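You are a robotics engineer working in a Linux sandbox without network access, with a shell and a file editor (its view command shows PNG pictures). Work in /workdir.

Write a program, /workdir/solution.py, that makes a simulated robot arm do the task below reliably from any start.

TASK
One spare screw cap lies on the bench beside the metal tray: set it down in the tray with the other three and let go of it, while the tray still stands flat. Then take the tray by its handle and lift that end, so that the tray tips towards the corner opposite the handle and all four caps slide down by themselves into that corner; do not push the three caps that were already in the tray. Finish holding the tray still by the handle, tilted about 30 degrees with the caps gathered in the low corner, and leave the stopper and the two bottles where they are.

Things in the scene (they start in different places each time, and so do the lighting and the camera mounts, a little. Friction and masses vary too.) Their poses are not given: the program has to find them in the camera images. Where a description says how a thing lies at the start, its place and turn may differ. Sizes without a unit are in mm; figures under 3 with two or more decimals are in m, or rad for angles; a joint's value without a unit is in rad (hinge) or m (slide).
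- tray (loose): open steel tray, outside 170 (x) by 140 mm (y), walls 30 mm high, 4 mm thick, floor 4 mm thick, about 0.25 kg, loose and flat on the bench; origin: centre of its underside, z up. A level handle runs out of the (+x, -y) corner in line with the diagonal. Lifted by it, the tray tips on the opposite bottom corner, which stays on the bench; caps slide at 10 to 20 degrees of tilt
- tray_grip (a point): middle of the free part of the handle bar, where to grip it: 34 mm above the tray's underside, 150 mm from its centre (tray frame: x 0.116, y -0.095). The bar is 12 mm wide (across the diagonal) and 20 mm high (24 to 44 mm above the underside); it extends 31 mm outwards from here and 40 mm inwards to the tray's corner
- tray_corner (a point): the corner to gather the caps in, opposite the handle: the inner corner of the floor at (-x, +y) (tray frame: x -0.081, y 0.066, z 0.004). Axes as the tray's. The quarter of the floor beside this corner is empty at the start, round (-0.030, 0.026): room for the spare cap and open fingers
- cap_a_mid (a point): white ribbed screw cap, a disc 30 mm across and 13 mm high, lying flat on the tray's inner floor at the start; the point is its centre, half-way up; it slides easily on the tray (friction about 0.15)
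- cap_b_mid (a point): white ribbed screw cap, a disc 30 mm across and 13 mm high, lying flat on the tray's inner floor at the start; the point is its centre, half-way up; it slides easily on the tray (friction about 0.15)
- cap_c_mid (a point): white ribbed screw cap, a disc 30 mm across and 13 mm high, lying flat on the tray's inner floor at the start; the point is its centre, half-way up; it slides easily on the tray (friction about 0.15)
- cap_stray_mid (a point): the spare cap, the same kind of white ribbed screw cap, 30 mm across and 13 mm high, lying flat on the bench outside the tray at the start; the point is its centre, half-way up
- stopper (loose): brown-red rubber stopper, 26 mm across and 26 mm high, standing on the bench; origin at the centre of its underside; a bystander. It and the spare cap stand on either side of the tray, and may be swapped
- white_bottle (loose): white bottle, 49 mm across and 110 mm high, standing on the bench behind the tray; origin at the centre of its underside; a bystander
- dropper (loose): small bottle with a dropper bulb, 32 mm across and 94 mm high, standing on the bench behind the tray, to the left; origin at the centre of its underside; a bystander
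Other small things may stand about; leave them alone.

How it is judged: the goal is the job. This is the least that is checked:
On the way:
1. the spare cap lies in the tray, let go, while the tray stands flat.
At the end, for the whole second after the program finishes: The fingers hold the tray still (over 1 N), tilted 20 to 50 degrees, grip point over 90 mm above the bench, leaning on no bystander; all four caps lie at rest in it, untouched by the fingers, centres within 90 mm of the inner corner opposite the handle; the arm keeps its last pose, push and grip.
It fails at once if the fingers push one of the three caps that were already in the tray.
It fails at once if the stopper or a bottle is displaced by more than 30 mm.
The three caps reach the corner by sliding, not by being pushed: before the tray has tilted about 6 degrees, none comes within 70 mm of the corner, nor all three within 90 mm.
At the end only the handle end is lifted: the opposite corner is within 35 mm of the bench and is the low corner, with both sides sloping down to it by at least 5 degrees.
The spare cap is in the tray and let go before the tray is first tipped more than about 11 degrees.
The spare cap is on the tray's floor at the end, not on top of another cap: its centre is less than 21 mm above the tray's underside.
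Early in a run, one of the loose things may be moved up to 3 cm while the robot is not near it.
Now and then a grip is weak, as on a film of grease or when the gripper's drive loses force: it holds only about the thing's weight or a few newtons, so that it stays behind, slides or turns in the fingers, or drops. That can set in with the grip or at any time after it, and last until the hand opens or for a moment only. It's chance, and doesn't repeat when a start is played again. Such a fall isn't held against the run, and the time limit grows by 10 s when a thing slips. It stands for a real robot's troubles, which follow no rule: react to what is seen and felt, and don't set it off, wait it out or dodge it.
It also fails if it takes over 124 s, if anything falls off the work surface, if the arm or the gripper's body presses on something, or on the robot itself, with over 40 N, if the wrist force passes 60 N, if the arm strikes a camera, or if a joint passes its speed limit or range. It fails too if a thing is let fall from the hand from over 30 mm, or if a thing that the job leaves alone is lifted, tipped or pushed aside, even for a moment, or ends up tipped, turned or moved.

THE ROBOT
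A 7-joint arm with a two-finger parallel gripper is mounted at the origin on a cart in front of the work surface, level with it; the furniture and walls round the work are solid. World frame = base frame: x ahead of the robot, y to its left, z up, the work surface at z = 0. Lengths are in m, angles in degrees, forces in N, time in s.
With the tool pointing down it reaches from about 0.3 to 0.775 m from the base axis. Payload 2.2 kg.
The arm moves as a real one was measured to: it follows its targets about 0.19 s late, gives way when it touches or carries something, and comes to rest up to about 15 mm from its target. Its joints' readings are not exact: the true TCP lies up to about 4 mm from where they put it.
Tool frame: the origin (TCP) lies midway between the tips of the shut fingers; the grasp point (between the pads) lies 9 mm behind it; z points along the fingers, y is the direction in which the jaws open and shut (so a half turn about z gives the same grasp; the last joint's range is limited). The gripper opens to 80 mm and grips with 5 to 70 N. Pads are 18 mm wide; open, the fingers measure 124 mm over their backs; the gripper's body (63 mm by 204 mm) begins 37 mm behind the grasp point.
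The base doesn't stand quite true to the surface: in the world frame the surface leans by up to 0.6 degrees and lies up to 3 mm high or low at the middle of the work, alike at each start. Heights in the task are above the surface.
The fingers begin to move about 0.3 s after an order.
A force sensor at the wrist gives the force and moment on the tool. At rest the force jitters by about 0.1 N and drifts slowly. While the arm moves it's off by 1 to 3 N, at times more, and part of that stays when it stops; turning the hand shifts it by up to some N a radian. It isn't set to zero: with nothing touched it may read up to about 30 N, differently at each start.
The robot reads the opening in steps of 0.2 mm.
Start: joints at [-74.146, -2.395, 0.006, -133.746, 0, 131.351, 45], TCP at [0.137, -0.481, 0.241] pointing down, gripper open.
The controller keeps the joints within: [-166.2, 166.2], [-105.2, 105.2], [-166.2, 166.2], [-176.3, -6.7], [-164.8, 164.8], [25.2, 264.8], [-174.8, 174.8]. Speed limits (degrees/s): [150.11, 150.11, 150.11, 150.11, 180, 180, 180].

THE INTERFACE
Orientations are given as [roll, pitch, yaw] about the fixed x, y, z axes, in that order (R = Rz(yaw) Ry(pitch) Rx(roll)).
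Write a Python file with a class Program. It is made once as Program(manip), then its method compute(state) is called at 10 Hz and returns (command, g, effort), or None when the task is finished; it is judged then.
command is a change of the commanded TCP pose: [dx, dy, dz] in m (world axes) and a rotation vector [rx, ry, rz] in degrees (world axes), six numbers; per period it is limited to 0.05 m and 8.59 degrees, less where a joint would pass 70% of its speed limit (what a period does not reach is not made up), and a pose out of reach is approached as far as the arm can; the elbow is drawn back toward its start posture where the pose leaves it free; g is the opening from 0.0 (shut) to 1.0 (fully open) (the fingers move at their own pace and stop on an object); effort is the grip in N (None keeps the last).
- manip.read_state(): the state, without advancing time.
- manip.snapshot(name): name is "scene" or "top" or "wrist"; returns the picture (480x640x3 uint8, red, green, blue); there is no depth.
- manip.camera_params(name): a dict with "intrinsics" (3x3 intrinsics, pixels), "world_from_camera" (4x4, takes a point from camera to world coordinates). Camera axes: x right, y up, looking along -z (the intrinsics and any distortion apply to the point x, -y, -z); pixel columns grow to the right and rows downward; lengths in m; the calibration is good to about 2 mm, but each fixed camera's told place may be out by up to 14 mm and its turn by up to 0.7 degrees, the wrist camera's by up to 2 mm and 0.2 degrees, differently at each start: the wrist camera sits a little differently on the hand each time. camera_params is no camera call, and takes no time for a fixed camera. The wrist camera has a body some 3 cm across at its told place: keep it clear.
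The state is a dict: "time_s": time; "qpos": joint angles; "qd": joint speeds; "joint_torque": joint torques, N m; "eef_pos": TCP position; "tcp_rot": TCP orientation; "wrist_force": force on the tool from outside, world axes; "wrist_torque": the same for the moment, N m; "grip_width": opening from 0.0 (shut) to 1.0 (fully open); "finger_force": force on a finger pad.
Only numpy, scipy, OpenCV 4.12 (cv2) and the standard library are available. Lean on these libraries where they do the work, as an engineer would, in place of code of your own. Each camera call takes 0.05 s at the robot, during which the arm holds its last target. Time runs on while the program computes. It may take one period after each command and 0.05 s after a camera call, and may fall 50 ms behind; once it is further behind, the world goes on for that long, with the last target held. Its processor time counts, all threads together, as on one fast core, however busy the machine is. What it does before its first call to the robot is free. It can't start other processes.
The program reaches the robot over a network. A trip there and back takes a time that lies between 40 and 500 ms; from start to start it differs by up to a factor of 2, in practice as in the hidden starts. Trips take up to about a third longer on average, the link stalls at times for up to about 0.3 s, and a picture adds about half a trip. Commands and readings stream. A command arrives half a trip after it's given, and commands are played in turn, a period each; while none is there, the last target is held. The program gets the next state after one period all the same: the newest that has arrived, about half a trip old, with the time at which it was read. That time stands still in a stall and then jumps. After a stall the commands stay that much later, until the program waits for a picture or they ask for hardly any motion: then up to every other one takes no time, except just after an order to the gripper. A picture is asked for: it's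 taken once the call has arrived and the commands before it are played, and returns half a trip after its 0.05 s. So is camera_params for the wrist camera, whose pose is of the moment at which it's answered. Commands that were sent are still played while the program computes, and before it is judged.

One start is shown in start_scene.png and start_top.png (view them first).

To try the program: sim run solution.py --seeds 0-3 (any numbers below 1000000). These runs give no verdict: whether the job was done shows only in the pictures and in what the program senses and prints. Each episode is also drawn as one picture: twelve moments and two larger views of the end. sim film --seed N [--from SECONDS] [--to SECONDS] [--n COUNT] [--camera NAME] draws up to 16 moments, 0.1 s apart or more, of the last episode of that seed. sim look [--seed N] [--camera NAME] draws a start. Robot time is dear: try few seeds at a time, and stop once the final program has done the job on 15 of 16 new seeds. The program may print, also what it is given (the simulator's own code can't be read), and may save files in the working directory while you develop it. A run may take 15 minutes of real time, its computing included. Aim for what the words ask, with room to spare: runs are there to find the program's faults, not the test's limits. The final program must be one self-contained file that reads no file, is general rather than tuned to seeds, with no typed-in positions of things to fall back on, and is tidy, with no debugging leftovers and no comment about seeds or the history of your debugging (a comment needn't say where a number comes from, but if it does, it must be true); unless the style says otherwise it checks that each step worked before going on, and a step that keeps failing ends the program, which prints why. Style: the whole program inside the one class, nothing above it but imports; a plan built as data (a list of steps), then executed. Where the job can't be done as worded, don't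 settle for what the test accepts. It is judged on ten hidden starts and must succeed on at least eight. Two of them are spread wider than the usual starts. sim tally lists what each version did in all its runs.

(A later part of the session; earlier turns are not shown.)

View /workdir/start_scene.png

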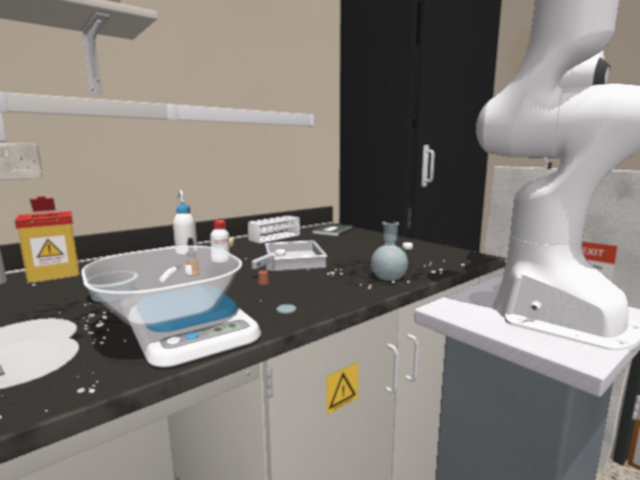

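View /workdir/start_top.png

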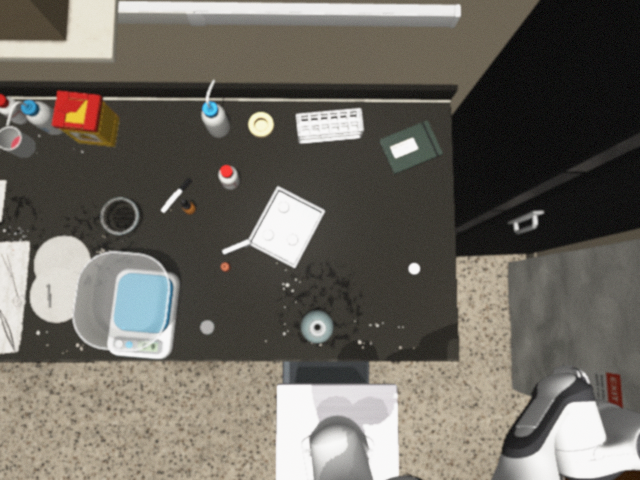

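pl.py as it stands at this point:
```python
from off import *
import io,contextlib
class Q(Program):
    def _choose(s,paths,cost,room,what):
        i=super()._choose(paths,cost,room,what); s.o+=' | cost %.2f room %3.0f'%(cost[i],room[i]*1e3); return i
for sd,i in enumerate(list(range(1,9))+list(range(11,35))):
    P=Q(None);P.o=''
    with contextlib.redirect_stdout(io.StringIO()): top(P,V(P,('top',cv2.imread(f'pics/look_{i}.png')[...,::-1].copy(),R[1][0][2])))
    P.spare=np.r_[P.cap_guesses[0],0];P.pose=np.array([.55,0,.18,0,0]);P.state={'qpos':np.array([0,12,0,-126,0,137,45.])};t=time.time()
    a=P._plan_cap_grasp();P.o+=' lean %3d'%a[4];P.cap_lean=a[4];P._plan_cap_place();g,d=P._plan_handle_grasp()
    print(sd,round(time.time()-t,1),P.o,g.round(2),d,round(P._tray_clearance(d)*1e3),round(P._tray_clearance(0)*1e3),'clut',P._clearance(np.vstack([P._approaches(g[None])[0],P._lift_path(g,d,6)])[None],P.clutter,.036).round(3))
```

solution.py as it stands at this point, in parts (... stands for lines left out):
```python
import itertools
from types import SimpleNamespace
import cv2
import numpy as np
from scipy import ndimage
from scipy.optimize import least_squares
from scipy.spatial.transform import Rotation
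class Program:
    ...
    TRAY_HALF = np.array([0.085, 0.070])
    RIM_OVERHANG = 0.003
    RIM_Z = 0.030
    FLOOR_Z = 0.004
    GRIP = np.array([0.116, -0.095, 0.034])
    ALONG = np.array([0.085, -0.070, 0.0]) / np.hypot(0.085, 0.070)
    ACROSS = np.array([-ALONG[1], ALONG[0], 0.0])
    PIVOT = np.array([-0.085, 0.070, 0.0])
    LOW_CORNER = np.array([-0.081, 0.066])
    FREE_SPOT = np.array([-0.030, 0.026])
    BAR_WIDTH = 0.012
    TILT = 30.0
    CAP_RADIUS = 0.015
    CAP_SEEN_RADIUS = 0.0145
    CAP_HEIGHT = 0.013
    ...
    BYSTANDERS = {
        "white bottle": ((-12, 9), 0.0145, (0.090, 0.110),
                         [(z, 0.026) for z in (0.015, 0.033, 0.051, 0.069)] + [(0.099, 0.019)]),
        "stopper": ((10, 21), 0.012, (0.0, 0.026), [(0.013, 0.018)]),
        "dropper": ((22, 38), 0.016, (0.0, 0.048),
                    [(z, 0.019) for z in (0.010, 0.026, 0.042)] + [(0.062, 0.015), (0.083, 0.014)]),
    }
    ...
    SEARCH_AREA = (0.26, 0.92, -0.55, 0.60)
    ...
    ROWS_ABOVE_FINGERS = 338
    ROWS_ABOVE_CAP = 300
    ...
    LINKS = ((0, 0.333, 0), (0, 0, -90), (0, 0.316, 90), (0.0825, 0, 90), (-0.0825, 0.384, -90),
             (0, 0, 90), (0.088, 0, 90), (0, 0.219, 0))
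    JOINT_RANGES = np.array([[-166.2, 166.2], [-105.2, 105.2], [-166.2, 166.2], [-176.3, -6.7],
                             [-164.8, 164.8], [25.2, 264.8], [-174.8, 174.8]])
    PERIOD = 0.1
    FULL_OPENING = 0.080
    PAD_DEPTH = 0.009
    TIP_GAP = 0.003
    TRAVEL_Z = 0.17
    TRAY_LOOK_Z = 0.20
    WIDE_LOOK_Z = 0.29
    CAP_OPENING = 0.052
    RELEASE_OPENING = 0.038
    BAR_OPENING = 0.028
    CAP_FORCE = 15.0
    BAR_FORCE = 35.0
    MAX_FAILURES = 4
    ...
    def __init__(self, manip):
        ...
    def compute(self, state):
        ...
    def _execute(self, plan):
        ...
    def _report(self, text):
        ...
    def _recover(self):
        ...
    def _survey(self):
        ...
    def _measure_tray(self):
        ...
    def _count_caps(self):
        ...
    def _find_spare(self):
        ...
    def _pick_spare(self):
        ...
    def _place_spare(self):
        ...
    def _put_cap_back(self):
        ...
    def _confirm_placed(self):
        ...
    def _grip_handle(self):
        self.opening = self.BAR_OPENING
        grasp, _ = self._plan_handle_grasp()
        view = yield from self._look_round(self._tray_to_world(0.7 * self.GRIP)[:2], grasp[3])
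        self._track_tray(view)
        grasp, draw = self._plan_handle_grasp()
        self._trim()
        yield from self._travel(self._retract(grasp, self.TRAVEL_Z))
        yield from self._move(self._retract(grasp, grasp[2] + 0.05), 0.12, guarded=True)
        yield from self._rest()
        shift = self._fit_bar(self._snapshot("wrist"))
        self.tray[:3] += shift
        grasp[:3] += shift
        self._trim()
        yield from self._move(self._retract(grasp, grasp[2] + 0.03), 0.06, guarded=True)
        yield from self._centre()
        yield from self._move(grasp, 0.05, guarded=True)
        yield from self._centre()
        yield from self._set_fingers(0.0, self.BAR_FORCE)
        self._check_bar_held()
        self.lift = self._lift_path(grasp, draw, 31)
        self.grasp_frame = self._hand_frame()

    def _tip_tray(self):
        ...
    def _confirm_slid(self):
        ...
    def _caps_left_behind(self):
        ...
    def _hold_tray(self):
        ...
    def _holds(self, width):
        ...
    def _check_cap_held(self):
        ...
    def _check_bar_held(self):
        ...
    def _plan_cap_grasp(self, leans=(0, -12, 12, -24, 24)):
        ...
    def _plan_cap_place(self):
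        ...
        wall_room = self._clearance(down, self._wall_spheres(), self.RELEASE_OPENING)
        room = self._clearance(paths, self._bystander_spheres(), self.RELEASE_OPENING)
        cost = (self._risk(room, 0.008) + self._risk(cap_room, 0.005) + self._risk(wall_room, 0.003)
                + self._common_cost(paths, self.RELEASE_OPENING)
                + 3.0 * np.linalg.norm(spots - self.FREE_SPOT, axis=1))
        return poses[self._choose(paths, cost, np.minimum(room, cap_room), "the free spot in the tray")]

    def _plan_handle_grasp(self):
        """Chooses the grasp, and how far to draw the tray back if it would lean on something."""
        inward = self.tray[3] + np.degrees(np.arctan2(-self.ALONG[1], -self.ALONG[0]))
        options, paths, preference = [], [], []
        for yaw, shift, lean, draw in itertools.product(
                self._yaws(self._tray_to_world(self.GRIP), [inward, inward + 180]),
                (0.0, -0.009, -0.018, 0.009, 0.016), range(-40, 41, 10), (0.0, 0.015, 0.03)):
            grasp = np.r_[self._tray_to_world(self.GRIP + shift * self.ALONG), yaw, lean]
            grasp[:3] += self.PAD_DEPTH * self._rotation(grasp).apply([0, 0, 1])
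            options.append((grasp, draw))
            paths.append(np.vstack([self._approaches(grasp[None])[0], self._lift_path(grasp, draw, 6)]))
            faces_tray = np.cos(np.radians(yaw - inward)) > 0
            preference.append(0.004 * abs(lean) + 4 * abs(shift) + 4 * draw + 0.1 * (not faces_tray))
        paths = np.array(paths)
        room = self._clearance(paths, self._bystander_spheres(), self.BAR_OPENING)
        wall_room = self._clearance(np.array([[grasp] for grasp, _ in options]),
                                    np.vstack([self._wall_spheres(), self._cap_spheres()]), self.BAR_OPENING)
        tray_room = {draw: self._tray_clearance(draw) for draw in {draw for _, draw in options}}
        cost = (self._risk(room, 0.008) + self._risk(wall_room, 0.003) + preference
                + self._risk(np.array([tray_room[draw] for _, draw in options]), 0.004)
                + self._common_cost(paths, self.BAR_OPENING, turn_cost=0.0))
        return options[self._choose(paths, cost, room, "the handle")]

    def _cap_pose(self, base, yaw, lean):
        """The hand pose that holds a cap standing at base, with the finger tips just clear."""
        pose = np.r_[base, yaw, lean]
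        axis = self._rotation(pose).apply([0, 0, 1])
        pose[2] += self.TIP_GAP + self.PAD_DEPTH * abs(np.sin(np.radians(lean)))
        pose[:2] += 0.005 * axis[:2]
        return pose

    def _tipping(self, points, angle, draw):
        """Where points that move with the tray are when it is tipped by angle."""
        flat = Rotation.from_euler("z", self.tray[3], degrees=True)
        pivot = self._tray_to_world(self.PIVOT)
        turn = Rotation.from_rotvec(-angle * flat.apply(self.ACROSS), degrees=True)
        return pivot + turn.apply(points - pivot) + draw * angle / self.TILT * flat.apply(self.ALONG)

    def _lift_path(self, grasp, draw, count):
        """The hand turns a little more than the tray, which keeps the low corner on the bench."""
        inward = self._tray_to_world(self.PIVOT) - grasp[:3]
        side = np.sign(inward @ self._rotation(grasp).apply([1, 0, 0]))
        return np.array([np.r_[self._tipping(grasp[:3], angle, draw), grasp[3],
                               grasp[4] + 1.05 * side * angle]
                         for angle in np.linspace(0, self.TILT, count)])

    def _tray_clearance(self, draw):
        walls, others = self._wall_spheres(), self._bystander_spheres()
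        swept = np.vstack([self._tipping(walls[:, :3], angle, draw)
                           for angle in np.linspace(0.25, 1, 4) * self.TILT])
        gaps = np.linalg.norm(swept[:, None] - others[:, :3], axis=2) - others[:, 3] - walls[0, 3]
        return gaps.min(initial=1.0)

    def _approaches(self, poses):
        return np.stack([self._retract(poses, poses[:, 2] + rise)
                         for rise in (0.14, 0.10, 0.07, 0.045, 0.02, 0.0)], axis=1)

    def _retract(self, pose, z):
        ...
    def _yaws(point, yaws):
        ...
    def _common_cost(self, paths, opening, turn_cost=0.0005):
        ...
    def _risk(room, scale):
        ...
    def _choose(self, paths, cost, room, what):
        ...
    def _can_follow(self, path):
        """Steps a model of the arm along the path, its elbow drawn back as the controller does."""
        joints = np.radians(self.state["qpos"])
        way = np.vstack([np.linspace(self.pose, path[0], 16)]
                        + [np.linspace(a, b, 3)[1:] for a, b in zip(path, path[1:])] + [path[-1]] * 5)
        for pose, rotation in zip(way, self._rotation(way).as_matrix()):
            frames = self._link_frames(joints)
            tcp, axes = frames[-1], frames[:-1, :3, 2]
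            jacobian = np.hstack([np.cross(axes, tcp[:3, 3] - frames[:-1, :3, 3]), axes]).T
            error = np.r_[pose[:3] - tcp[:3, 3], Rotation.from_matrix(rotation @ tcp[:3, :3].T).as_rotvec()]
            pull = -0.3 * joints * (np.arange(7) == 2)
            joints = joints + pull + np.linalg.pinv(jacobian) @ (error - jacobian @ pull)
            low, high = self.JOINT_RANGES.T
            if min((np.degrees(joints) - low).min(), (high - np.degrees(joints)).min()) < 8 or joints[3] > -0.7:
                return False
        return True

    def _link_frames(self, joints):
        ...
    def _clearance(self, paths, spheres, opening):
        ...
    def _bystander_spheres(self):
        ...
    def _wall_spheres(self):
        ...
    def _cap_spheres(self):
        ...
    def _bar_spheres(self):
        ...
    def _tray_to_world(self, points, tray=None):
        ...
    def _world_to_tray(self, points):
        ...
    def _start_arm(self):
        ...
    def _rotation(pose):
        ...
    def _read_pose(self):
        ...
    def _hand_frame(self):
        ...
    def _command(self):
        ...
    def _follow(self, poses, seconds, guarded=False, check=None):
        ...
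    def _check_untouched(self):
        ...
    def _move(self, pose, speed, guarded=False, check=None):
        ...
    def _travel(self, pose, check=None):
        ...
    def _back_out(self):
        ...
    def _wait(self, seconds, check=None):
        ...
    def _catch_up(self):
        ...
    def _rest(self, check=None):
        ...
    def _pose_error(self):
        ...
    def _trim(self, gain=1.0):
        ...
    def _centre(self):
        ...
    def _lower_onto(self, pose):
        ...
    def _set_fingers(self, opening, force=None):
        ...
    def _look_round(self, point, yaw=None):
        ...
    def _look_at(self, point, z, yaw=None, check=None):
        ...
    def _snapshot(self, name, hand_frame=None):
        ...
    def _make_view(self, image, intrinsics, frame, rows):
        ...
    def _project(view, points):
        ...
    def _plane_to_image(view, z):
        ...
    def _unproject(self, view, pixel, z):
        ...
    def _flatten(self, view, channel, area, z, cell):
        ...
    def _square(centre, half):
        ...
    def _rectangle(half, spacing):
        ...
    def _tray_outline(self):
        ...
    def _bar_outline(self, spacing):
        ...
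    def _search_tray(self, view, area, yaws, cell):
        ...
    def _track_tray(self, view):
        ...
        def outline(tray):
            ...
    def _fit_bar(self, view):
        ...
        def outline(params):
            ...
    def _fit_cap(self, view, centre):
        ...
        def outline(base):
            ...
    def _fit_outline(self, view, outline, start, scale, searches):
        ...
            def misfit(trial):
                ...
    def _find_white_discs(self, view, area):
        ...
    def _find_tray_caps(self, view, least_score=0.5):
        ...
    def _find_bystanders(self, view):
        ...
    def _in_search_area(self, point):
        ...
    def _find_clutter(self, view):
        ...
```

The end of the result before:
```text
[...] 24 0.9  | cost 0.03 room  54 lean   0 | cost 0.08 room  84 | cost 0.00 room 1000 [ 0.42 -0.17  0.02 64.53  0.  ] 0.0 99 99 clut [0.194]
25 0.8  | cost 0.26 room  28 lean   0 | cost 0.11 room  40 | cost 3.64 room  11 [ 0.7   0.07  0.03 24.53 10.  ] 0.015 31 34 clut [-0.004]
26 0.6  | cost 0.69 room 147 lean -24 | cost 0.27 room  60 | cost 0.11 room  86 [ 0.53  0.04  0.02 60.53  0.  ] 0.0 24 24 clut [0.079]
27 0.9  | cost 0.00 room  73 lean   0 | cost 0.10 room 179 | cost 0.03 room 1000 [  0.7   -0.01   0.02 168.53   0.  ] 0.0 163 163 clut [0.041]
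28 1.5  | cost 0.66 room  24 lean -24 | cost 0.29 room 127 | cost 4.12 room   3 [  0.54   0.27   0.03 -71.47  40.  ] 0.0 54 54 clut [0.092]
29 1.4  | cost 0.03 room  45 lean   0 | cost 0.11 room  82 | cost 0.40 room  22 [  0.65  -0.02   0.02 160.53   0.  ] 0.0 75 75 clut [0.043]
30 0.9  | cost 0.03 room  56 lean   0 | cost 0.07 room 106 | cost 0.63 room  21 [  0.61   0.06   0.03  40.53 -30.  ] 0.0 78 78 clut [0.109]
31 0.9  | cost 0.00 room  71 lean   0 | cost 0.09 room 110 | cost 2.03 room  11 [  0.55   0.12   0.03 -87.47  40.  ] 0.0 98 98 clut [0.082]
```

```bash
cd /workdir; python3 - <<'E'
s=open('solution.py').read()
def rep(a,b):
    global s
    assert s.count(a)==1,(s.count(a),a)
    s=s.replace(a,b)
def between(a,b,new):
    global s
    i=s.index(a);j=s.index(b,i);s=s[:i]+new+s[j:]
between("    def _plan_handle_grasp","    def _cap_pose",'''    def _plan_handle_grasp(self):
        """Chooses the grasp, and how far to draw the tray back if it would lean on something."""
        draw = min((0.0, 0.015, 0.03), key=lambda draw: self._risk(self._tray_clearance(draw), 0.004) + 4 * draw)
        inward = self.tray[3] + np.degrees(np.arctan2(-self.ALONG[1], -self.ALONG[0]))
        yaws, leans, shifts, rises = np.array(list(itertools.product(
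            self._yaws(self._tray_to_world(self.GRIP), [inward, inward + 180]), range(-60, 41, 10),
            (-0.022, -0.011, 0.0, 0.011, 0.020), (0.0, 0.006)))).T
        holds = self._tray_to_world(self.GRIP + np.outer(shifts, self.ALONG) + np.outer(rises, [0, 0, 1]))
        grasps = np.c_[holds, yaws, leans]
        grasps[:, :3] += self.PAD_DEPTH * self._rotation(grasps).apply([0, 0, 1])
        lifts = self._lift_paths(grasps, draw, self.TILT * np.array([0.08, 0.16, 0.26, 0.4, 0.7, 1.0]))
        paths = np.concatenate([self._approaches(grasps), lifts], axis=1)
        room = self._clearance(paths, self._bystander_spheres(), self.BAR_OPENING)
        tray_room = self._clearance(grasps[:, None], np.vstack([self._wall_spheres(), self._cap_spheres()]),
                                    self.BAR_OPENING)
        faces_away = np.cos(np.radians(yaws - inward)) < 0
        cost = (self._risk(room, 0.008) + self._risk(tray_room, 0.003)
                + self._common_cost(paths, self.BAR_OPENING, turn_cost=0.0)
                + 0.004 * np.abs(leans) + 0.0001 * leans ** 2 + 5 * np.abs(shifts) + 20 * rises + 0.1 * faces_away)
        return grasps[self._choose(paths, cost, np.minimum(room, tray_room), "the handle")], draw

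''')
between("    def _lift_path","    def _tray_clearance",'''    def _lift_paths(self, grasps, draw, angles):
        """The hand turns a little more than the tray, which keeps the low corner on the bench."""
        inward = self._tray_to_world(self.PIVOT) - grasps[:, :3]
        sides = np.sign(np.sum(inward * self._rotation(grasps).apply([1, 0, 0]), axis=1))
        return np.stack([np.c_[self._tipping(grasps[:, :3], angle, draw), grasps[:, 3],
                               grasps[:, 4] + 1.05 * sides * angle] for angle in angles], axis=1)

''')
rep("self._lift_path(grasp, draw, 31)","self._lift_paths(grasp[None], draw, np.arange(self.TILT + 1))[0]")
rep('''        for pose, rotation in zip(way''','''        spheres = np.vstack([self._bystander_spheres(), self.clutter])
        low, high = np.radians(self.JOINT_RANGES + [8, -8]).T
        high[3] = np.radians(-40)  # a straighter elbow has no reach to spare
        for pose, rotation in zip(way''')
between("            low, high = self.JOINT_RANGES.T","        return True",'''            wrist = frames[5, :3, 3]
            wrist_room = (np.linalg.norm(spheres[:, :3] - wrist, axis=1) - spheres[:, 3]).min(initial=wrist[2])
            if (joints < low).any() or (joints > high).any() or wrist_room < 0.11:
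                return False
''')
rep("(0.14, 0.10, 0.07, 0.045, 0.02, 0.0)","(0.14, 0.10, 0.07, 0.05, 0.03, 0.015, 0.0)")
open('solution.py','w').write(s)
E
sed -i "s/,'clut'.*$/)/" pl.py; python3 pl.py | cut -c1-150
cat > sw.py <<'E'
from solution import *
class Q(Program):
    def _choose(s,paths,cost,room,what):
        i=super()._choose(paths,cost,room,what); s.r=s._clearance(paths[i:i+1],s._bystander_spheres(),s.BAR_OPENING)[0]; return i
for tray in ([.55,.05,0,40],[.55,0,0,130],[.55,0,0,90]):
  P=Q(None);P.tray=np.array(tray,float);P.pose=np.array([.55,0,.18,0,0]);P.state={'qpos':np.array([0,12,0,-126,0,137,45.])}
  print(tray)
  for lat in (.05,.07,.1):
    o=[]
    for al in (-.04,-.025,-.015,-.005,.005,.015,.025,.04):
        P.bystanders={'white bottle':P._tray_to_world(P.GRIP+al*P.ALONG+lat*P.ACROSS)[:2]}
        try: g,d=P._plan_handle_grasp();o.append('%2.0f(%3d)'%(P.r*1e3,g[4]))
        except RuntimeError:o.append('   --  ')
    print(lat,*o)
E
python3 sw.py
```

```text
0 0.8  | cost 0.38 room  33 lean -24 | cost 0.37 room 114 | cost 0.00 room  29 [ 0.48 -0.2   0.02 72.53  0.  ] 0.0 82 82
1 0.8  | cost 0.17 room  43 lean   0 | cost 0.12 room 130 | cost 0.62 room  16 [  0.52   0.11   0.03 144.53  40.  ] 0.0 106 106
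2 0.9  | cost 0.43 room  35 lean  24 | cost 0.52 room  35 | cost 0.20 room  19 [ 0.46 -0.02  0.03 48.53 10.  ] 0.0 21 21
3 0.8  | cost 0.03 room  55 lean   0 | cost 0.08 room  98 | cost 0.02 room  29 [ 0.45 -0.07  0.02 24.53  0.  ] 0.0 86 86
4 1.2  | cost 0.03 room  44 lean   0 | cost 0.09 room  88 | cost 0.00 room  29 [ 0.54 -0.17  0.02 68.53  0.  ] 0.0 111 111
5 1.3  | cost 0.04 room  50 lean   0 | cost 0.09 room  76 | cost 0.23 room  19 [  0.65  -0.13   0.03 104.53  10.  ] 0.0 94 94
6 0.6  | cost 0.91 room  17 lean  12 | cost 0.12 room  56 | cost 0.03 room  29 [  0.44   0.21   0.03 -67.47   0.  ] 0.0 56 56
7 0.6  | cost 0.46 room  31 lean  24 | cost 0.38 room  47 | cost 0.40 room  28 [ 0.66  0.23  0.03 36.53 10.  ] 0.0 35 35
8 1.0  | cost 0.00 room 188 lean   0 | cost 0.14 room 129 | cost 0.01 room  29 [  0.52   0.08   0.02 -51.47   0.  ] 0.0 120 120
9 0.3  | cost 0.00 room  86 lean   0 | cost 0.10 room 1000 | cost 0.00 room  29 [  0.39   0.11   0.03 -55.47   0.  ] 0.0 202 202
10 0.6  | cost 0.06 room  38 lean   0 | cost 0.09 room  51 | cost 0.00 room  29 [ 0.48 -0.06  0.02 76.53  0.  ] 0.0 82 82
11 0.6  | cost 0.03 room  87 lean   0 | cost 0.11 room  96 | cost 0.95 room  21 [  0.45   0.02   0.03 120.53  30.  ] 0.0 79 79
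12 0.5  | cost 0.00 room 118 lean   0 | cost 0.11 room  48 | cost 0.00 room  29 [  0.54  -0.05   0.02 100.53   0.  ] 0.015 22 14
13 0.4  | cost 0.24 room  54 lean  12 | cost 0.10 room  71 | cost 0.60 room  15 [  0.45   0.05   0.03 -59.47  30.  ] 0.0 30 30
14 0.3  | cost 0.10 room  58 lean   0 | cost 0.09 room  82 | cost 0.00 room  29 [  0.47   0.04   0.02 -95.47   0.  ] 0.0 50 50
15 0.3  | cost 0.20 room 123 lean  12 | cost 0.08 room 112 | cost 0.00 room  29 [  0.51   0.05   0.03 -99.47   0.  ] 0.0 54 54
16 0.4  | cost 0.22 room  30 lean   0 | cost 0.13 room 181 | cost 0.00 room  29 [  0.51   0.02   0.02 -51.47   0.  ] 0.0 151 151
17 0.4  | cost 0.00 room  67 lean   0 | cost 0.10 room  50 | cost 0.00 room  29 [ 0.53 -0.08  0.02 88.53  0.  ] 0.0 46 46
18 0.4  | cost 0.36 room  48 lean  12 | cost 0.11 room  56 | cost 0.00 room  29 [  0.63  -0.01   0.02 148.53   0.  ] 0.0 54 54
19 0.6  | cost 0.00 room 106 lean   0 | cost 0.11 room  74 | cost 0.02 room  29 [  0.5    0.15   0.02 -59.47   0.  ] 0.0 68 68
20 0.4  | cost 0.05 room  65 lean   0 | cost 0.14 room  57 | cost 0.01 room  29 [  0.61  -0.19   0.02 108.53   0.  ] 0.0 53 53
21 0.4  | cost 0.19 room  34 lean   0 | cost 0.07 room 172 | cost 0.28 room  26 [  0.63   0.01   0.03  60.53 -20.  ] 0.0 130 130
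22 0.4  | cost 0.16 room  55 lean   0 | cost 0.12 room  50 | cost 0.03 room  29 [  0.39   0.14   0.03 -39.47   0.  ] 0.0 25 25
23 0.4  | cost 0.14 room  38 lean   0 | cost 0.09 room 128 | cost 0.01 room  29 [  0.67   0.03   0.02 180.53   0.  ] 0.0 88 88
24 0.3  | cost 0.03 room  54 lean   0 | cost 0.08 room  84 | cost 0.00 room  29 [ 0.42 -0.17  0.02 64.53  0.  ] 0.0 99 99
25 0.4  | cost 0.26 room  28 lean   0 | cost 0.11 room  40 | cost 3.56 room  13 [ 0.7   0.07  0.03 24.53 10.  ] 0.0 34 34
26 0.4  | cost 0.69 room 147 lean -24 | cost 0.27 room  60 | cost 0.10 room  29 [ 0.53  0.04  0.02 60.53  0.  ] 0.0 24 24
27 0.4  | cost 0.00 room  73 lean   0 | cost 0.10 room 179 | cost 0.03 room  29 [  0.7   -0.01   0.02 168.53   0.  ] 0.0 163 163
28 0.6  | cost 0.66 room  24 lean -24 | cost 0.29 room 127 | cost 2.33 room   9 [  0.54   0.26   0.03 -71.47  40.  ] 0.0 54 54
29 0.4  | cost 0.03 room  45 lean   0 | cost 0.11 room  82 | cost 0.39 room  24 [  0.66  -0.02   0.02 160.53   0.  ] 0.0 75 75
30 0.5  | cost 0.03 room  56 lean   0 | cost 0.07 room 106 | cost 0.68 room  15 [  0.61   0.06   0.03  40.53 -30.  ] 0.0 78 78
31 0.5  | cost 0.00 room  71 lean   0 | cost 0.09 room 110 | cost 1.46 room   9 [  0.55   0.11   0.03 -87.47  40.  ] 0.0 98 98
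[0.55, 0.05, 0, 40]
0.05  8(-10)    --      --      --      --    5( 30) 14( 30) 27( 30)
0.07  8(-10)    --      --      --    7(-40) 15(-40) 24(-40) 30( 30)
0.1  8(-10)    --      --      --    7(-40) 15(-40) 24(-40) 30( 30)
[0.55, 0, 0, 130]
0.05 17( 30)  6( 30)    --      --      --    5( 30) 14( 30) 27( 30)
0.07 30( 40) 18( 40) 10( 40)  5(-50) 14(-50) 15( 40) 24( 40) 28( 40)
0.1 31( 40) 18( 40) 10( 40)  5(-50) 14(-50) 15( 40) 24( 40) 28( 40)
[0.55, 0, 0, 90]
0.05 16( 20)  2( 20)    --      --      --    5(-30) 14(-30) 27(-30)
0.07 16( 20)  2( 20)    --    5(-50) 14(-50) 21(-50) 24(-40) 28(-40)
0.1 16( 20)  2( 20)    --    5(-50) 14(-50) 23(-50) 24(-40) 28(-40)
```

```bash
cd /workdir; python3 mkdbg.py; for s in 28 11 7 30; do sim run dbg.py --seeds $s; done
```

```text
seed 28: ran (77.88 s, 1.3 s of it while the program computed)
  peaks (forces smoothed over 0.04 s; joint_speed as a share of its limit): {'wrist_N': 3.31, 'joint_speed': 0.55}
  printed:
       top [  0.604   0.146   0.    148.   ]
    [  1.1 s] survey the bench: done
       fit [  0.6125   0.1237   0.0038 146.9022] 0.71
       caps [[34.0, 29.0], [40.0, -43.0], [-20.0, -10.0]] [0.78, 0.73, 0.66, 0.38] {'s': array([ 0.4315, -0.2007]), 'd': array([0.5516, 0.4784]), 'w': array([0.6254, 0.2915])}
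    [  8.0 s] measure the tray: done
       fit [0.5136 0.3218 0.0044] 1.0
    [ 11.0 s] find the spare cap: done
       choose the cap cost 0.41 room 0.024
       fit [0.5078 0.3284 0.0032] 1.0
       fingers 20.8 [  0.5083   0.3275   0.0081 -60.     -12.    ] err [-0.0474  0.1317 -0.8439  0.2097  0.4141  0.5423] w 29.2 F 15.0 [ 0.0786  0.0879 -0.7706]
    [ 23.3 s] pick up the spare cap: done
       choose the free spot in the tray cost 0.79 room 0.013
       fit [  0.6062   0.1278   0.0008 147.4152] 0.85
       caps [[34.0, 29.0], [39.0, -41.0], [-21.0, -10.0]] [0.84, 0.78, 0.68, 0.4] {'s': array([ 0.44  , -0.2231]), 'd': array([0.57  , 0.4569]), 'w': array([0.629 , 0.2901])}
       choose the free spot in the tray cost 0.73 room 0.013
       fingers 37.4 [  0.6126   0.0823   0.0097  60.     -12.    ] err [ 0.7402 -3.0203  1.7079 -0.2442 -0.0325 -0.1929] w 38.0 F 0.6 [-0.2699  0.2307 -0.8765]
    [ 39.0 s] set the cap in the tray: done
       fit [  0.6074   0.1281   0.0017 147.3955] 0.99
       caps [[34.0, 28.0], [-35.0, 37.0], [39.0, -42.0], [-21.0, -10.0]] [0.84, 0.78, 0.77, 0.7, 0.39] {'s': array([ 0.44  , -0.2231]), 'd': array([0.57  , 0.4569]), 'w': array([0.629 , 0.2901])}
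    [ 41.5 s] check that the cap is in: done
       choose the handle cost 3.26 room 0.007
       fit [  0.6111   0.1256   0.0027 147.1368] 0.47
       choose the handle cost 2.60 room 0.007
       fit [ 0.0045 -0.0001] 0.92
       fingers 55.4 [  0.5655   0.2526   0.0369 107.6643 -50.    ] err [ 0.4481  0.0977 -0.5912 -0.044   0.2025  0.017 ] w 11.7 F 34.9 [-0.4511 -0.0716  0.4521]
    [ 55.4 s] grip the handle: done
    [ 61.3 s] tip the tray: done
       caps [] [0.0] {'s': array([ 0.44  , -0.2231]), 'd': array([0.57  , 0.4569]), 'w': array([0.6243, 0.292 ])}
    [ 62.1 s] check that the caps slid: done
    [ 64.1 s] hold the tray still: done
       END 64.0833 (np.int64(0), np.float32(0.99992627), np.int64(351), np.int64(365)) [-26.  50.  32. -98.  51. 103. -91.] [ 1.5681 -3.4261  9.984   2.2804  1.1168  0.5666]
       w 11.657142857142857 34.993223547935486
       fingers 71.0 [  0.5655   0.2526   0.0369 107.6643 -50.    ] err [-4.2766 -5.9668  1.5215 -2.4812  0.7274  0.6138] w 38.0 F 0.0 [-0.0493  1.0629 -2.6724]
       fit [  0.608    0.131    0.0018 146.1712] 0.79
       caps [[-66.0, 51.0], [-66.0, 21.0], [-29.0, 51.0], [-35.0, 20.0]] [0.98, 0.91, 0.88, 0.82, 0.42] {'s': array([ 0.44  , -0.2231]), 'd': array([0.57  , 0.4569]), 'w': array([0.6243, 0.292 ])}
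       FINAL [0.0209 0.0477 0.0543 0.0651]
    d/r_604_146.pk
seed 28 drawn, picture: /workdir/pics/film_6_28.png
1 run
seed 11: ran (80.87 s, 1.21 s of it while the program computed)
  peaks (forces smoothed over 0.04 s; joint_speed as a share of its limit): {'wrist_N': 6.06, 'joint_speed': 0.7}
  printed:
       top [  0.552  -0.098   0.    156.   ]
    [  0.9 s] survey the bench: done
       fit [  0.5717  -0.1015   0.0024 158.5224] 0.72
       caps [[49.0, 26.0], [41.0, -33.0], [-4.0, 1.0]] [0.82, 0.81, 0.76, 0.37] {'s': array([ 0.3966, -0.2079]), 'd': array([0.5738, 0.3242]), 'w': array([0.6178, 0.0831])}
    [  6.2 s] measure the tray: done
       fit [0.4037 0.3567 0.0051] 1.0
    [  9.8 s] find the spare cap: done
       choose the cap cost 0.07 room 0.087
       fit [0.3976 0.3649 0.0024] 1.0
       fingers 19.1 [  0.3976   0.3649   0.0054 -60.       0.    ] err [-0.315   0.1642 -0.6378  0.2602  0.2667  0.3036] w 29.2 F 15.0 [ 0.1281 -0.2392 -0.1265]
    [ 21.6 s] pick up the spare cap: done
       choose the free spot in the tray cost 0.52 room 0.015
       fit [  0.5689  -0.097   -0.0001 158.9062] 0.55
       caps [[42.0, -33.0], [49.0, 26.0], [-7.0, 2.0]] [0.9, 0.88, 0.75, 0.33] {'s': array([ 0.4163, -0.2114]), 'd': array([0.5993, 0.326 ]), 'w': array([0.6178, 0.0831])}
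       choose the free spot in the tray cost 0.62 room 0.013
       fingers 32.9 [   0.5775   -0.1443    0.0069 -108.        0.    ] err [ 0.7388  0.1527 -1.5987 -0.1977 -0.1923 -0.746 ] w 38.0 F 0.0 [0.1045 0.007  0.2183]
    [ 34.5 s] set the cap in the tray: done
       fit [  0.5701  -0.0978   0.0007 158.9342] 0.95
       caps [[42.0, -32.0], [49.0, 26.0], [-28.0, 43.0], [-7.0, 2.0]] [0.87, 0.82, 0.7, 0.68, 0.37] {'s': array([ 0.4163, -0.2114]), 'd': array([0.5993, 0.326 ]), 'w': array([0.6178, 0.0831])}
    [ 36.9 s] check that the cap is in: done
       choose the handle cost 1.46 room 0.022
       fit [  0.5778  -0.0982   0.0109 158.8454] 0.47
       choose the handle cost 1.11 room 0.025
       fit [0.0017 0.0009] 0.42
       fingers 58.9 [  0.496    0.0428   0.0391 -60.6271 -50.    ] err [ 0.4887 -0.5131  0.6622 -0.0026 -0.1399  0.2766] w 11.5 F 35.0 [ 0.6668 -0.1245  0.9004]
    [ 58.9 s] grip the handle: done
    [ 64.7 s] tip the tray: done
       caps [] [0.5] {'s': array([ 0.4163, -0.2114]), 'd': array([0.5993, 0.326 ]), 'w': array([0.6224, 0.0809])}
    [ 65.4 s] check that the caps slid: done
    [ 67.2 s] hold the tray still: done
       END 67.2083 (np.int64(0), np.float32(0.9738745), np.int64(351), np.int64(365)) [-106.  -17.  111. -144.    5.  166.  110.] [-1.8509 -0.1165  7.4026 -3.2451  7.879  -0.6865]
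       w 11.488198757763977 34.992735385894775
       fingers 74.0 [  0.496    0.0428   0.0391 -60.6271 -50.    ] err [-1.6722 -1.4729  2.9957 -0.7749  0.4959 -0.9605] w 38.0 F 0.0 [ 1.8364 -0.206  -5.3981]
       fit [  0.5737  -0.098   -0.0009 159.7567] 0.8
       caps [[-67.0, 51.0], [14.0, 51.0], [-17.0, 51.0], [-41.0, 35.0]] [0.84, 0.76, 0.75, 0.71, 0.37] {'s': array([ 0.4163, -0.2114]), 'd': array([0.5993, 0.326 ]), 'w': array([0.6224, 0.0809])}
       FINAL [0.0204 0.0959 0.0661 0.0511]
    d/r_552_-98.pk
seed 11 drawn, picture: /workdir/pics/film_7_11.png
1 run
seed 7: ran (87.57 s, 1.36 s of it while the program computed)
  peaks (forces smoothed over 0.04 s; joint_speed as a share of its limit): {'wrist_N': 2.33, 'joint_speed': 0.55}
  printed:
       top [ 0.54   0.122  0.    72.   ]
    [  0.8 s] survey the bench: done
       fit [ 0.5447  0.1171  0.0033 73.6906] 0.83
       caps [[31.0, 33.0], [-30.0, -30.0], [45.0, -32.0]] [0.74, 0.63, 0.56, 0.43] {'s': array([ 0.4797, -0.2846]), 'd': array([0.5707, 0.2519]), 'w': array([0.7206, 0.052 ])}
    [  6.8 s] measure the tray: done
       fit [0.5381 0.2966 0.0068] 1.0
    [  9.4 s] find the spare cap: done
       choose the cap cost 0.69 room 0.019
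       fit [0.5336 0.3036 0.0039] 1.0
       fingers 21.5 [  0.5343   0.3028   0.0088 130.      12.    ] err [ 0.0332 -0.0423 -0.8606 -0.0564 -0.1248  0.0381] w 29.4 F 6.3 [-0.1592 -0.4332  0.1838]
    [ 22.5 s] pick up the spare cap: failed, the cap is not between the fingers
       fingers 23.9 [  0.5192   0.3207   0.119  130.      12.    ] err [-9.2084 -5.8255  5.6173 -0.6247  1.2309 -0.3016] w 38.0 F 0.0 [ 0.0432  0.3774 -0.4595]
       fit [0.5404 0.3029 0.007 ] 1.0
    [ 27.2 s] find the spare cap: done
       choose the cap cost 0.52 room 0.021
       fit [0.5385 0.3089 0.0039] 1.0
       fingers 36.1 [  0.539    0.308    0.0088 120.      12.    ] err [-0.7811  0.8954 -0.6796  0.1243  0.1372 -0.0846] w 29.6 F 3.6 [-0.0158 -0.2637 -0.0081]
    [ 38.5 s] pick up the spare cap: done
       choose the free spot in the tray cost 0.55 room 0.015
       fit [ 0.5396  0.1199  0.0022 73.8976] 0.88
       caps [[-31.0, -30.0], [46.0, -33.0], [30.0, 31.0]] [0.87, 0.85, 0.55, 0.44] {'s': array([ 0.4844, -0.2895]), 'd': array([0.5712, 0.2524]), 'w': array([0.7253, 0.047 ])}
       choose the free spot in the tray cost 0.64 room 0.013
       fingers 48.7 [  0.5118   0.0961   0.0111 132.      12.    ] err [-0.1642 -0.2212 -1.5164  0.158   0.3056  0.4613] w 38.0 F 0.0 [-0.0794  0.3991 -0.2027]
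    [ 50.3 s] set the cap in the tray: done
       fit [ 0.5405  0.119   0.0027 73.8069] 0.99
       caps [[-30.0, 20.0], [46.0, -32.0], [32.0, 31.0]] [0.99, 0.88, 0.65, 0.5] {'s': array([ 0.4844, -0.2895]), 'd': array([0.5647, 0.2539]), 'w': array([0.7253, 0.047 ])}
       fit [ 0.54    0.1182  0.0025 73.8038] 0.88
       caps [[-30.0, 19.0], [-29.0, -30.0], [31.0, 32.0], [47.0, -34.0]] [0.98, 0.83, 0.8, 0.63, 0.41] {'s': array([ 0.4844, -0.2895]), 'd': array([0.5647, 0.2539]), 'w': array([0.7253, 0.047 ])}
    [ 55.6 s] check that the cap is in: done
       choose the handle cost 0.39 room 0.029
       fit [ 0.5413  0.1157  0.0026 73.5613] 0.6
       choose the handle cost 0.41 room 0.028
       fit [0. 0.] 0.0
       fingers 67.0 [ 0.6805  0.2104  0.0277 34.0888 10.    ] err [ 0.4999  0.0267 -1.4214  0.0827  0.0159  0.0999] w 11.7 F 35.0 [-0.0797  0.2594  0.1503]
    [ 67.0 s] grip the handle: done
    [ 72.8 s] tip the tray: done
       caps [] [0.0] {'s': array([ 0.4844, -0.2895]), 'd': array([0.5687, 0.2502]), 'w': array([0.7189, 0.0462])}
    [ 73.4 s] check that the caps slid: done
    [ 75.0 s] hold the tray still: done
       END 75.025 (np.int64(0), np.float32(0.9998216), np.int64(351), np.int64(365)) [   8.   26.    8. -116.   10.  161.   17.] [-6.2641 -1.9121  7.659   0.486  -0.2242  0.528 ]
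       w 11.657142857142857 34.997894167900085
       fingers 81.7 [ 0.6805  0.2104  0.0277 34.0888 10.    ] err [ 0.5282 -0.1773  1.0203 -1.4244  1.0211  0.225 ] w 38.0 F 0.0 [ 1.1317  0.3129 -1.0104]
       fit [ 0.539   0.1188  0.0025 73.2292] 0.79
       caps [[-29.0, 51.0], [-34.0, 20.0], [-65.0, 51.0], [-66.0, 20.0]] [0.97, 0.94, 0.92, 0.77, 0.38] {'s': array([ 0.4844, -0.2895]), 'd': array([0.5659, 0.2551]), 'w': array([0.7189, 0.0462])}
       FINAL [0.0539 0.0654 0.0218 0.0483]
    d/r_540_122.pk
seed 7 drawn, picture: /workdir/pics/film_8_7.png
1 run
seed 30: ran (77.56 s, 1.19 s of it while the program computed)
  peaks (forces smoothed over 0.04 s; joint_speed as a share of its limit): {'wrist_N': 2.44, 'joint_speed': 0.56}
  printed:
       top [ 0.5   -0.022  0.    80.   ]
    [  1.0 s] survey the bench: done
       fit [ 0.5132 -0.0192  0.0009 79.439 ] 0.95
       caps [[55.0, -33.0], [49.0, 22.0], [-12.0, -3.0]] [0.8, 0.76, 0.68, 0.42] {'s': array([0.4687, 0.3522]), 'd': array([0.5634, 0.2335]), 'w': array([0.6128, 0.1444])}
    [  6.2 s] measure the tray: done
       fit [ 0.4622 -0.2177  0.0025] 1.0
    [  9.2 s] find the spare cap: done
       choose the cap cost 0.01 room 0.055
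       fit [ 0.4635 -0.2103 -0.0024] 1.0
       fingers 18.8 [  0.4635  -0.2103   0.0006 -80.       0.    ] err [-0.1539  0.3982 -0.7937  0.0506  0.0062  0.0072] w 29.2 F 15.0 [-0.0175 -0.0749  0.4321]
    [ 21.5 s] pick up the spare cap: done
       choose the free spot in the tray cost 0.42 room 0.016
       fit [ 0.5115 -0.0165  0.0002 79.8208] 0.86
       caps [[55.0, -33.0], [50.0, 23.0], [-12.0, -4.0]] [0.83, 0.8, 0.68, 0.37] {'s': array([0.4818, 0.355 ]), 'd': array([0.5766, 0.2363]), 'w': array([0.626 , 0.1472])}
       choose the free spot in the tray cost 0.37 room 0.017
       fingers 33.0 [  0.4667  -0.0339   0.0072 -12.       0.    ] err [-0.4352  0.6993 -0.5054  0.2193 -0.0089 -0.2267] w 38.0 F 0.0 [-0.0934  0.1873  0.0133]
    [ 34.6 s] set the cap in the tray: done
       fit [ 0.512  -0.0179  0.0003 79.7245] 0.92
       caps [[50.0, 23.0], [-29.0, 40.0], [55.0, -34.0], [-12.0, -4.0]] [0.82, 0.79, 0.75, 0.71, 0.33] {'s': array([0.4818, 0.355 ]), 'd': array([0.5766, 0.2363]), 'w': array([0.626 , 0.1472])}
    [ 36.8 s] check that the cap is in: done
       choose the handle cost 0.76 room 0.015
       fit [ 0.5156 -0.0238 -0.0222 76.8463] 0.32
    [ 40.0 s] grip the handle: failed, the tray's rim does not match a tray standing flat
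       choose the handle cost 0.83 room 0.010
       fit [ 0.5156 -0.0222 -0.0175 76.8965] 0.3
    [ 42.2 s] grip the handle: failed, the tray's rim does not match a tray standing flat
       choose the handle cost 0.84 room 0.010
       fit [ 0.5159 -0.0206 -0.0131 76.902 ] 0.32
       choose the handle cost 0.84 room 0.010
       fit [0.0108 0.0006] 0.49
       fingers 55.6 [  0.6142   0.0688   0.0191  37.4295 -30.    ] err [-0.5038  0.2109  0.7524  0.2148 -0.1785  0.0119] w 11.5 F 35.0 [-0.3998  0.2862 -0.4531]
    [ 55.6 s] grip the handle: done
    [ 61.5 s] tip the tray: done
       caps [] [0.0] {'s': array([0.484, 0.351]), 'd': array([0.5877, 0.2333]), 'w': array([0.6269, 0.144 ])}
    [ 62.3 s] check that the caps slid: done
    [ 64.2 s] hold the tray still: done
       END 64.2083 (np.int64(1), np.float32(0.9998687), np.int64(351), np.int64(365)) [ -68.   58.   56. -141.  -29.  206.   -2.] [-2.0475 -0.6308  5.6706  1.4669 -0.792  -0.0656]
       w 11.488198757763977 35.00831723213196
       fingers 71.1 [  0.6142   0.0688   0.0191  37.4295 -30.    ] err [ 1.7393 -1.1109  2.3898 -0.7253  1.1114  0.6136] w 38.0 F 0.0 [ 0.9368 -0.0669 -1.346 ]
       fit [ 0.5076 -0.0129 -0.0002 76.4144] 0.76
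       caps [[-65.0, 51.0], [-66.0, 20.0], [-24.0, 51.0], [-35.0, 22.0]] [0.96, 0.94, 0.87, 0.77, 0.36] {'s': array([0.484, 0.351]), 'd': array([0.5877, 0.2333]), 'w': array([0.6269, 0.144 ])}
       FINAL [0.0219 0.0481 0.0592 0.0631]
    d/r_500_-22.pk
seed 30 drawn, picture: /workdir/pics/film_9_30.png
1 run
```

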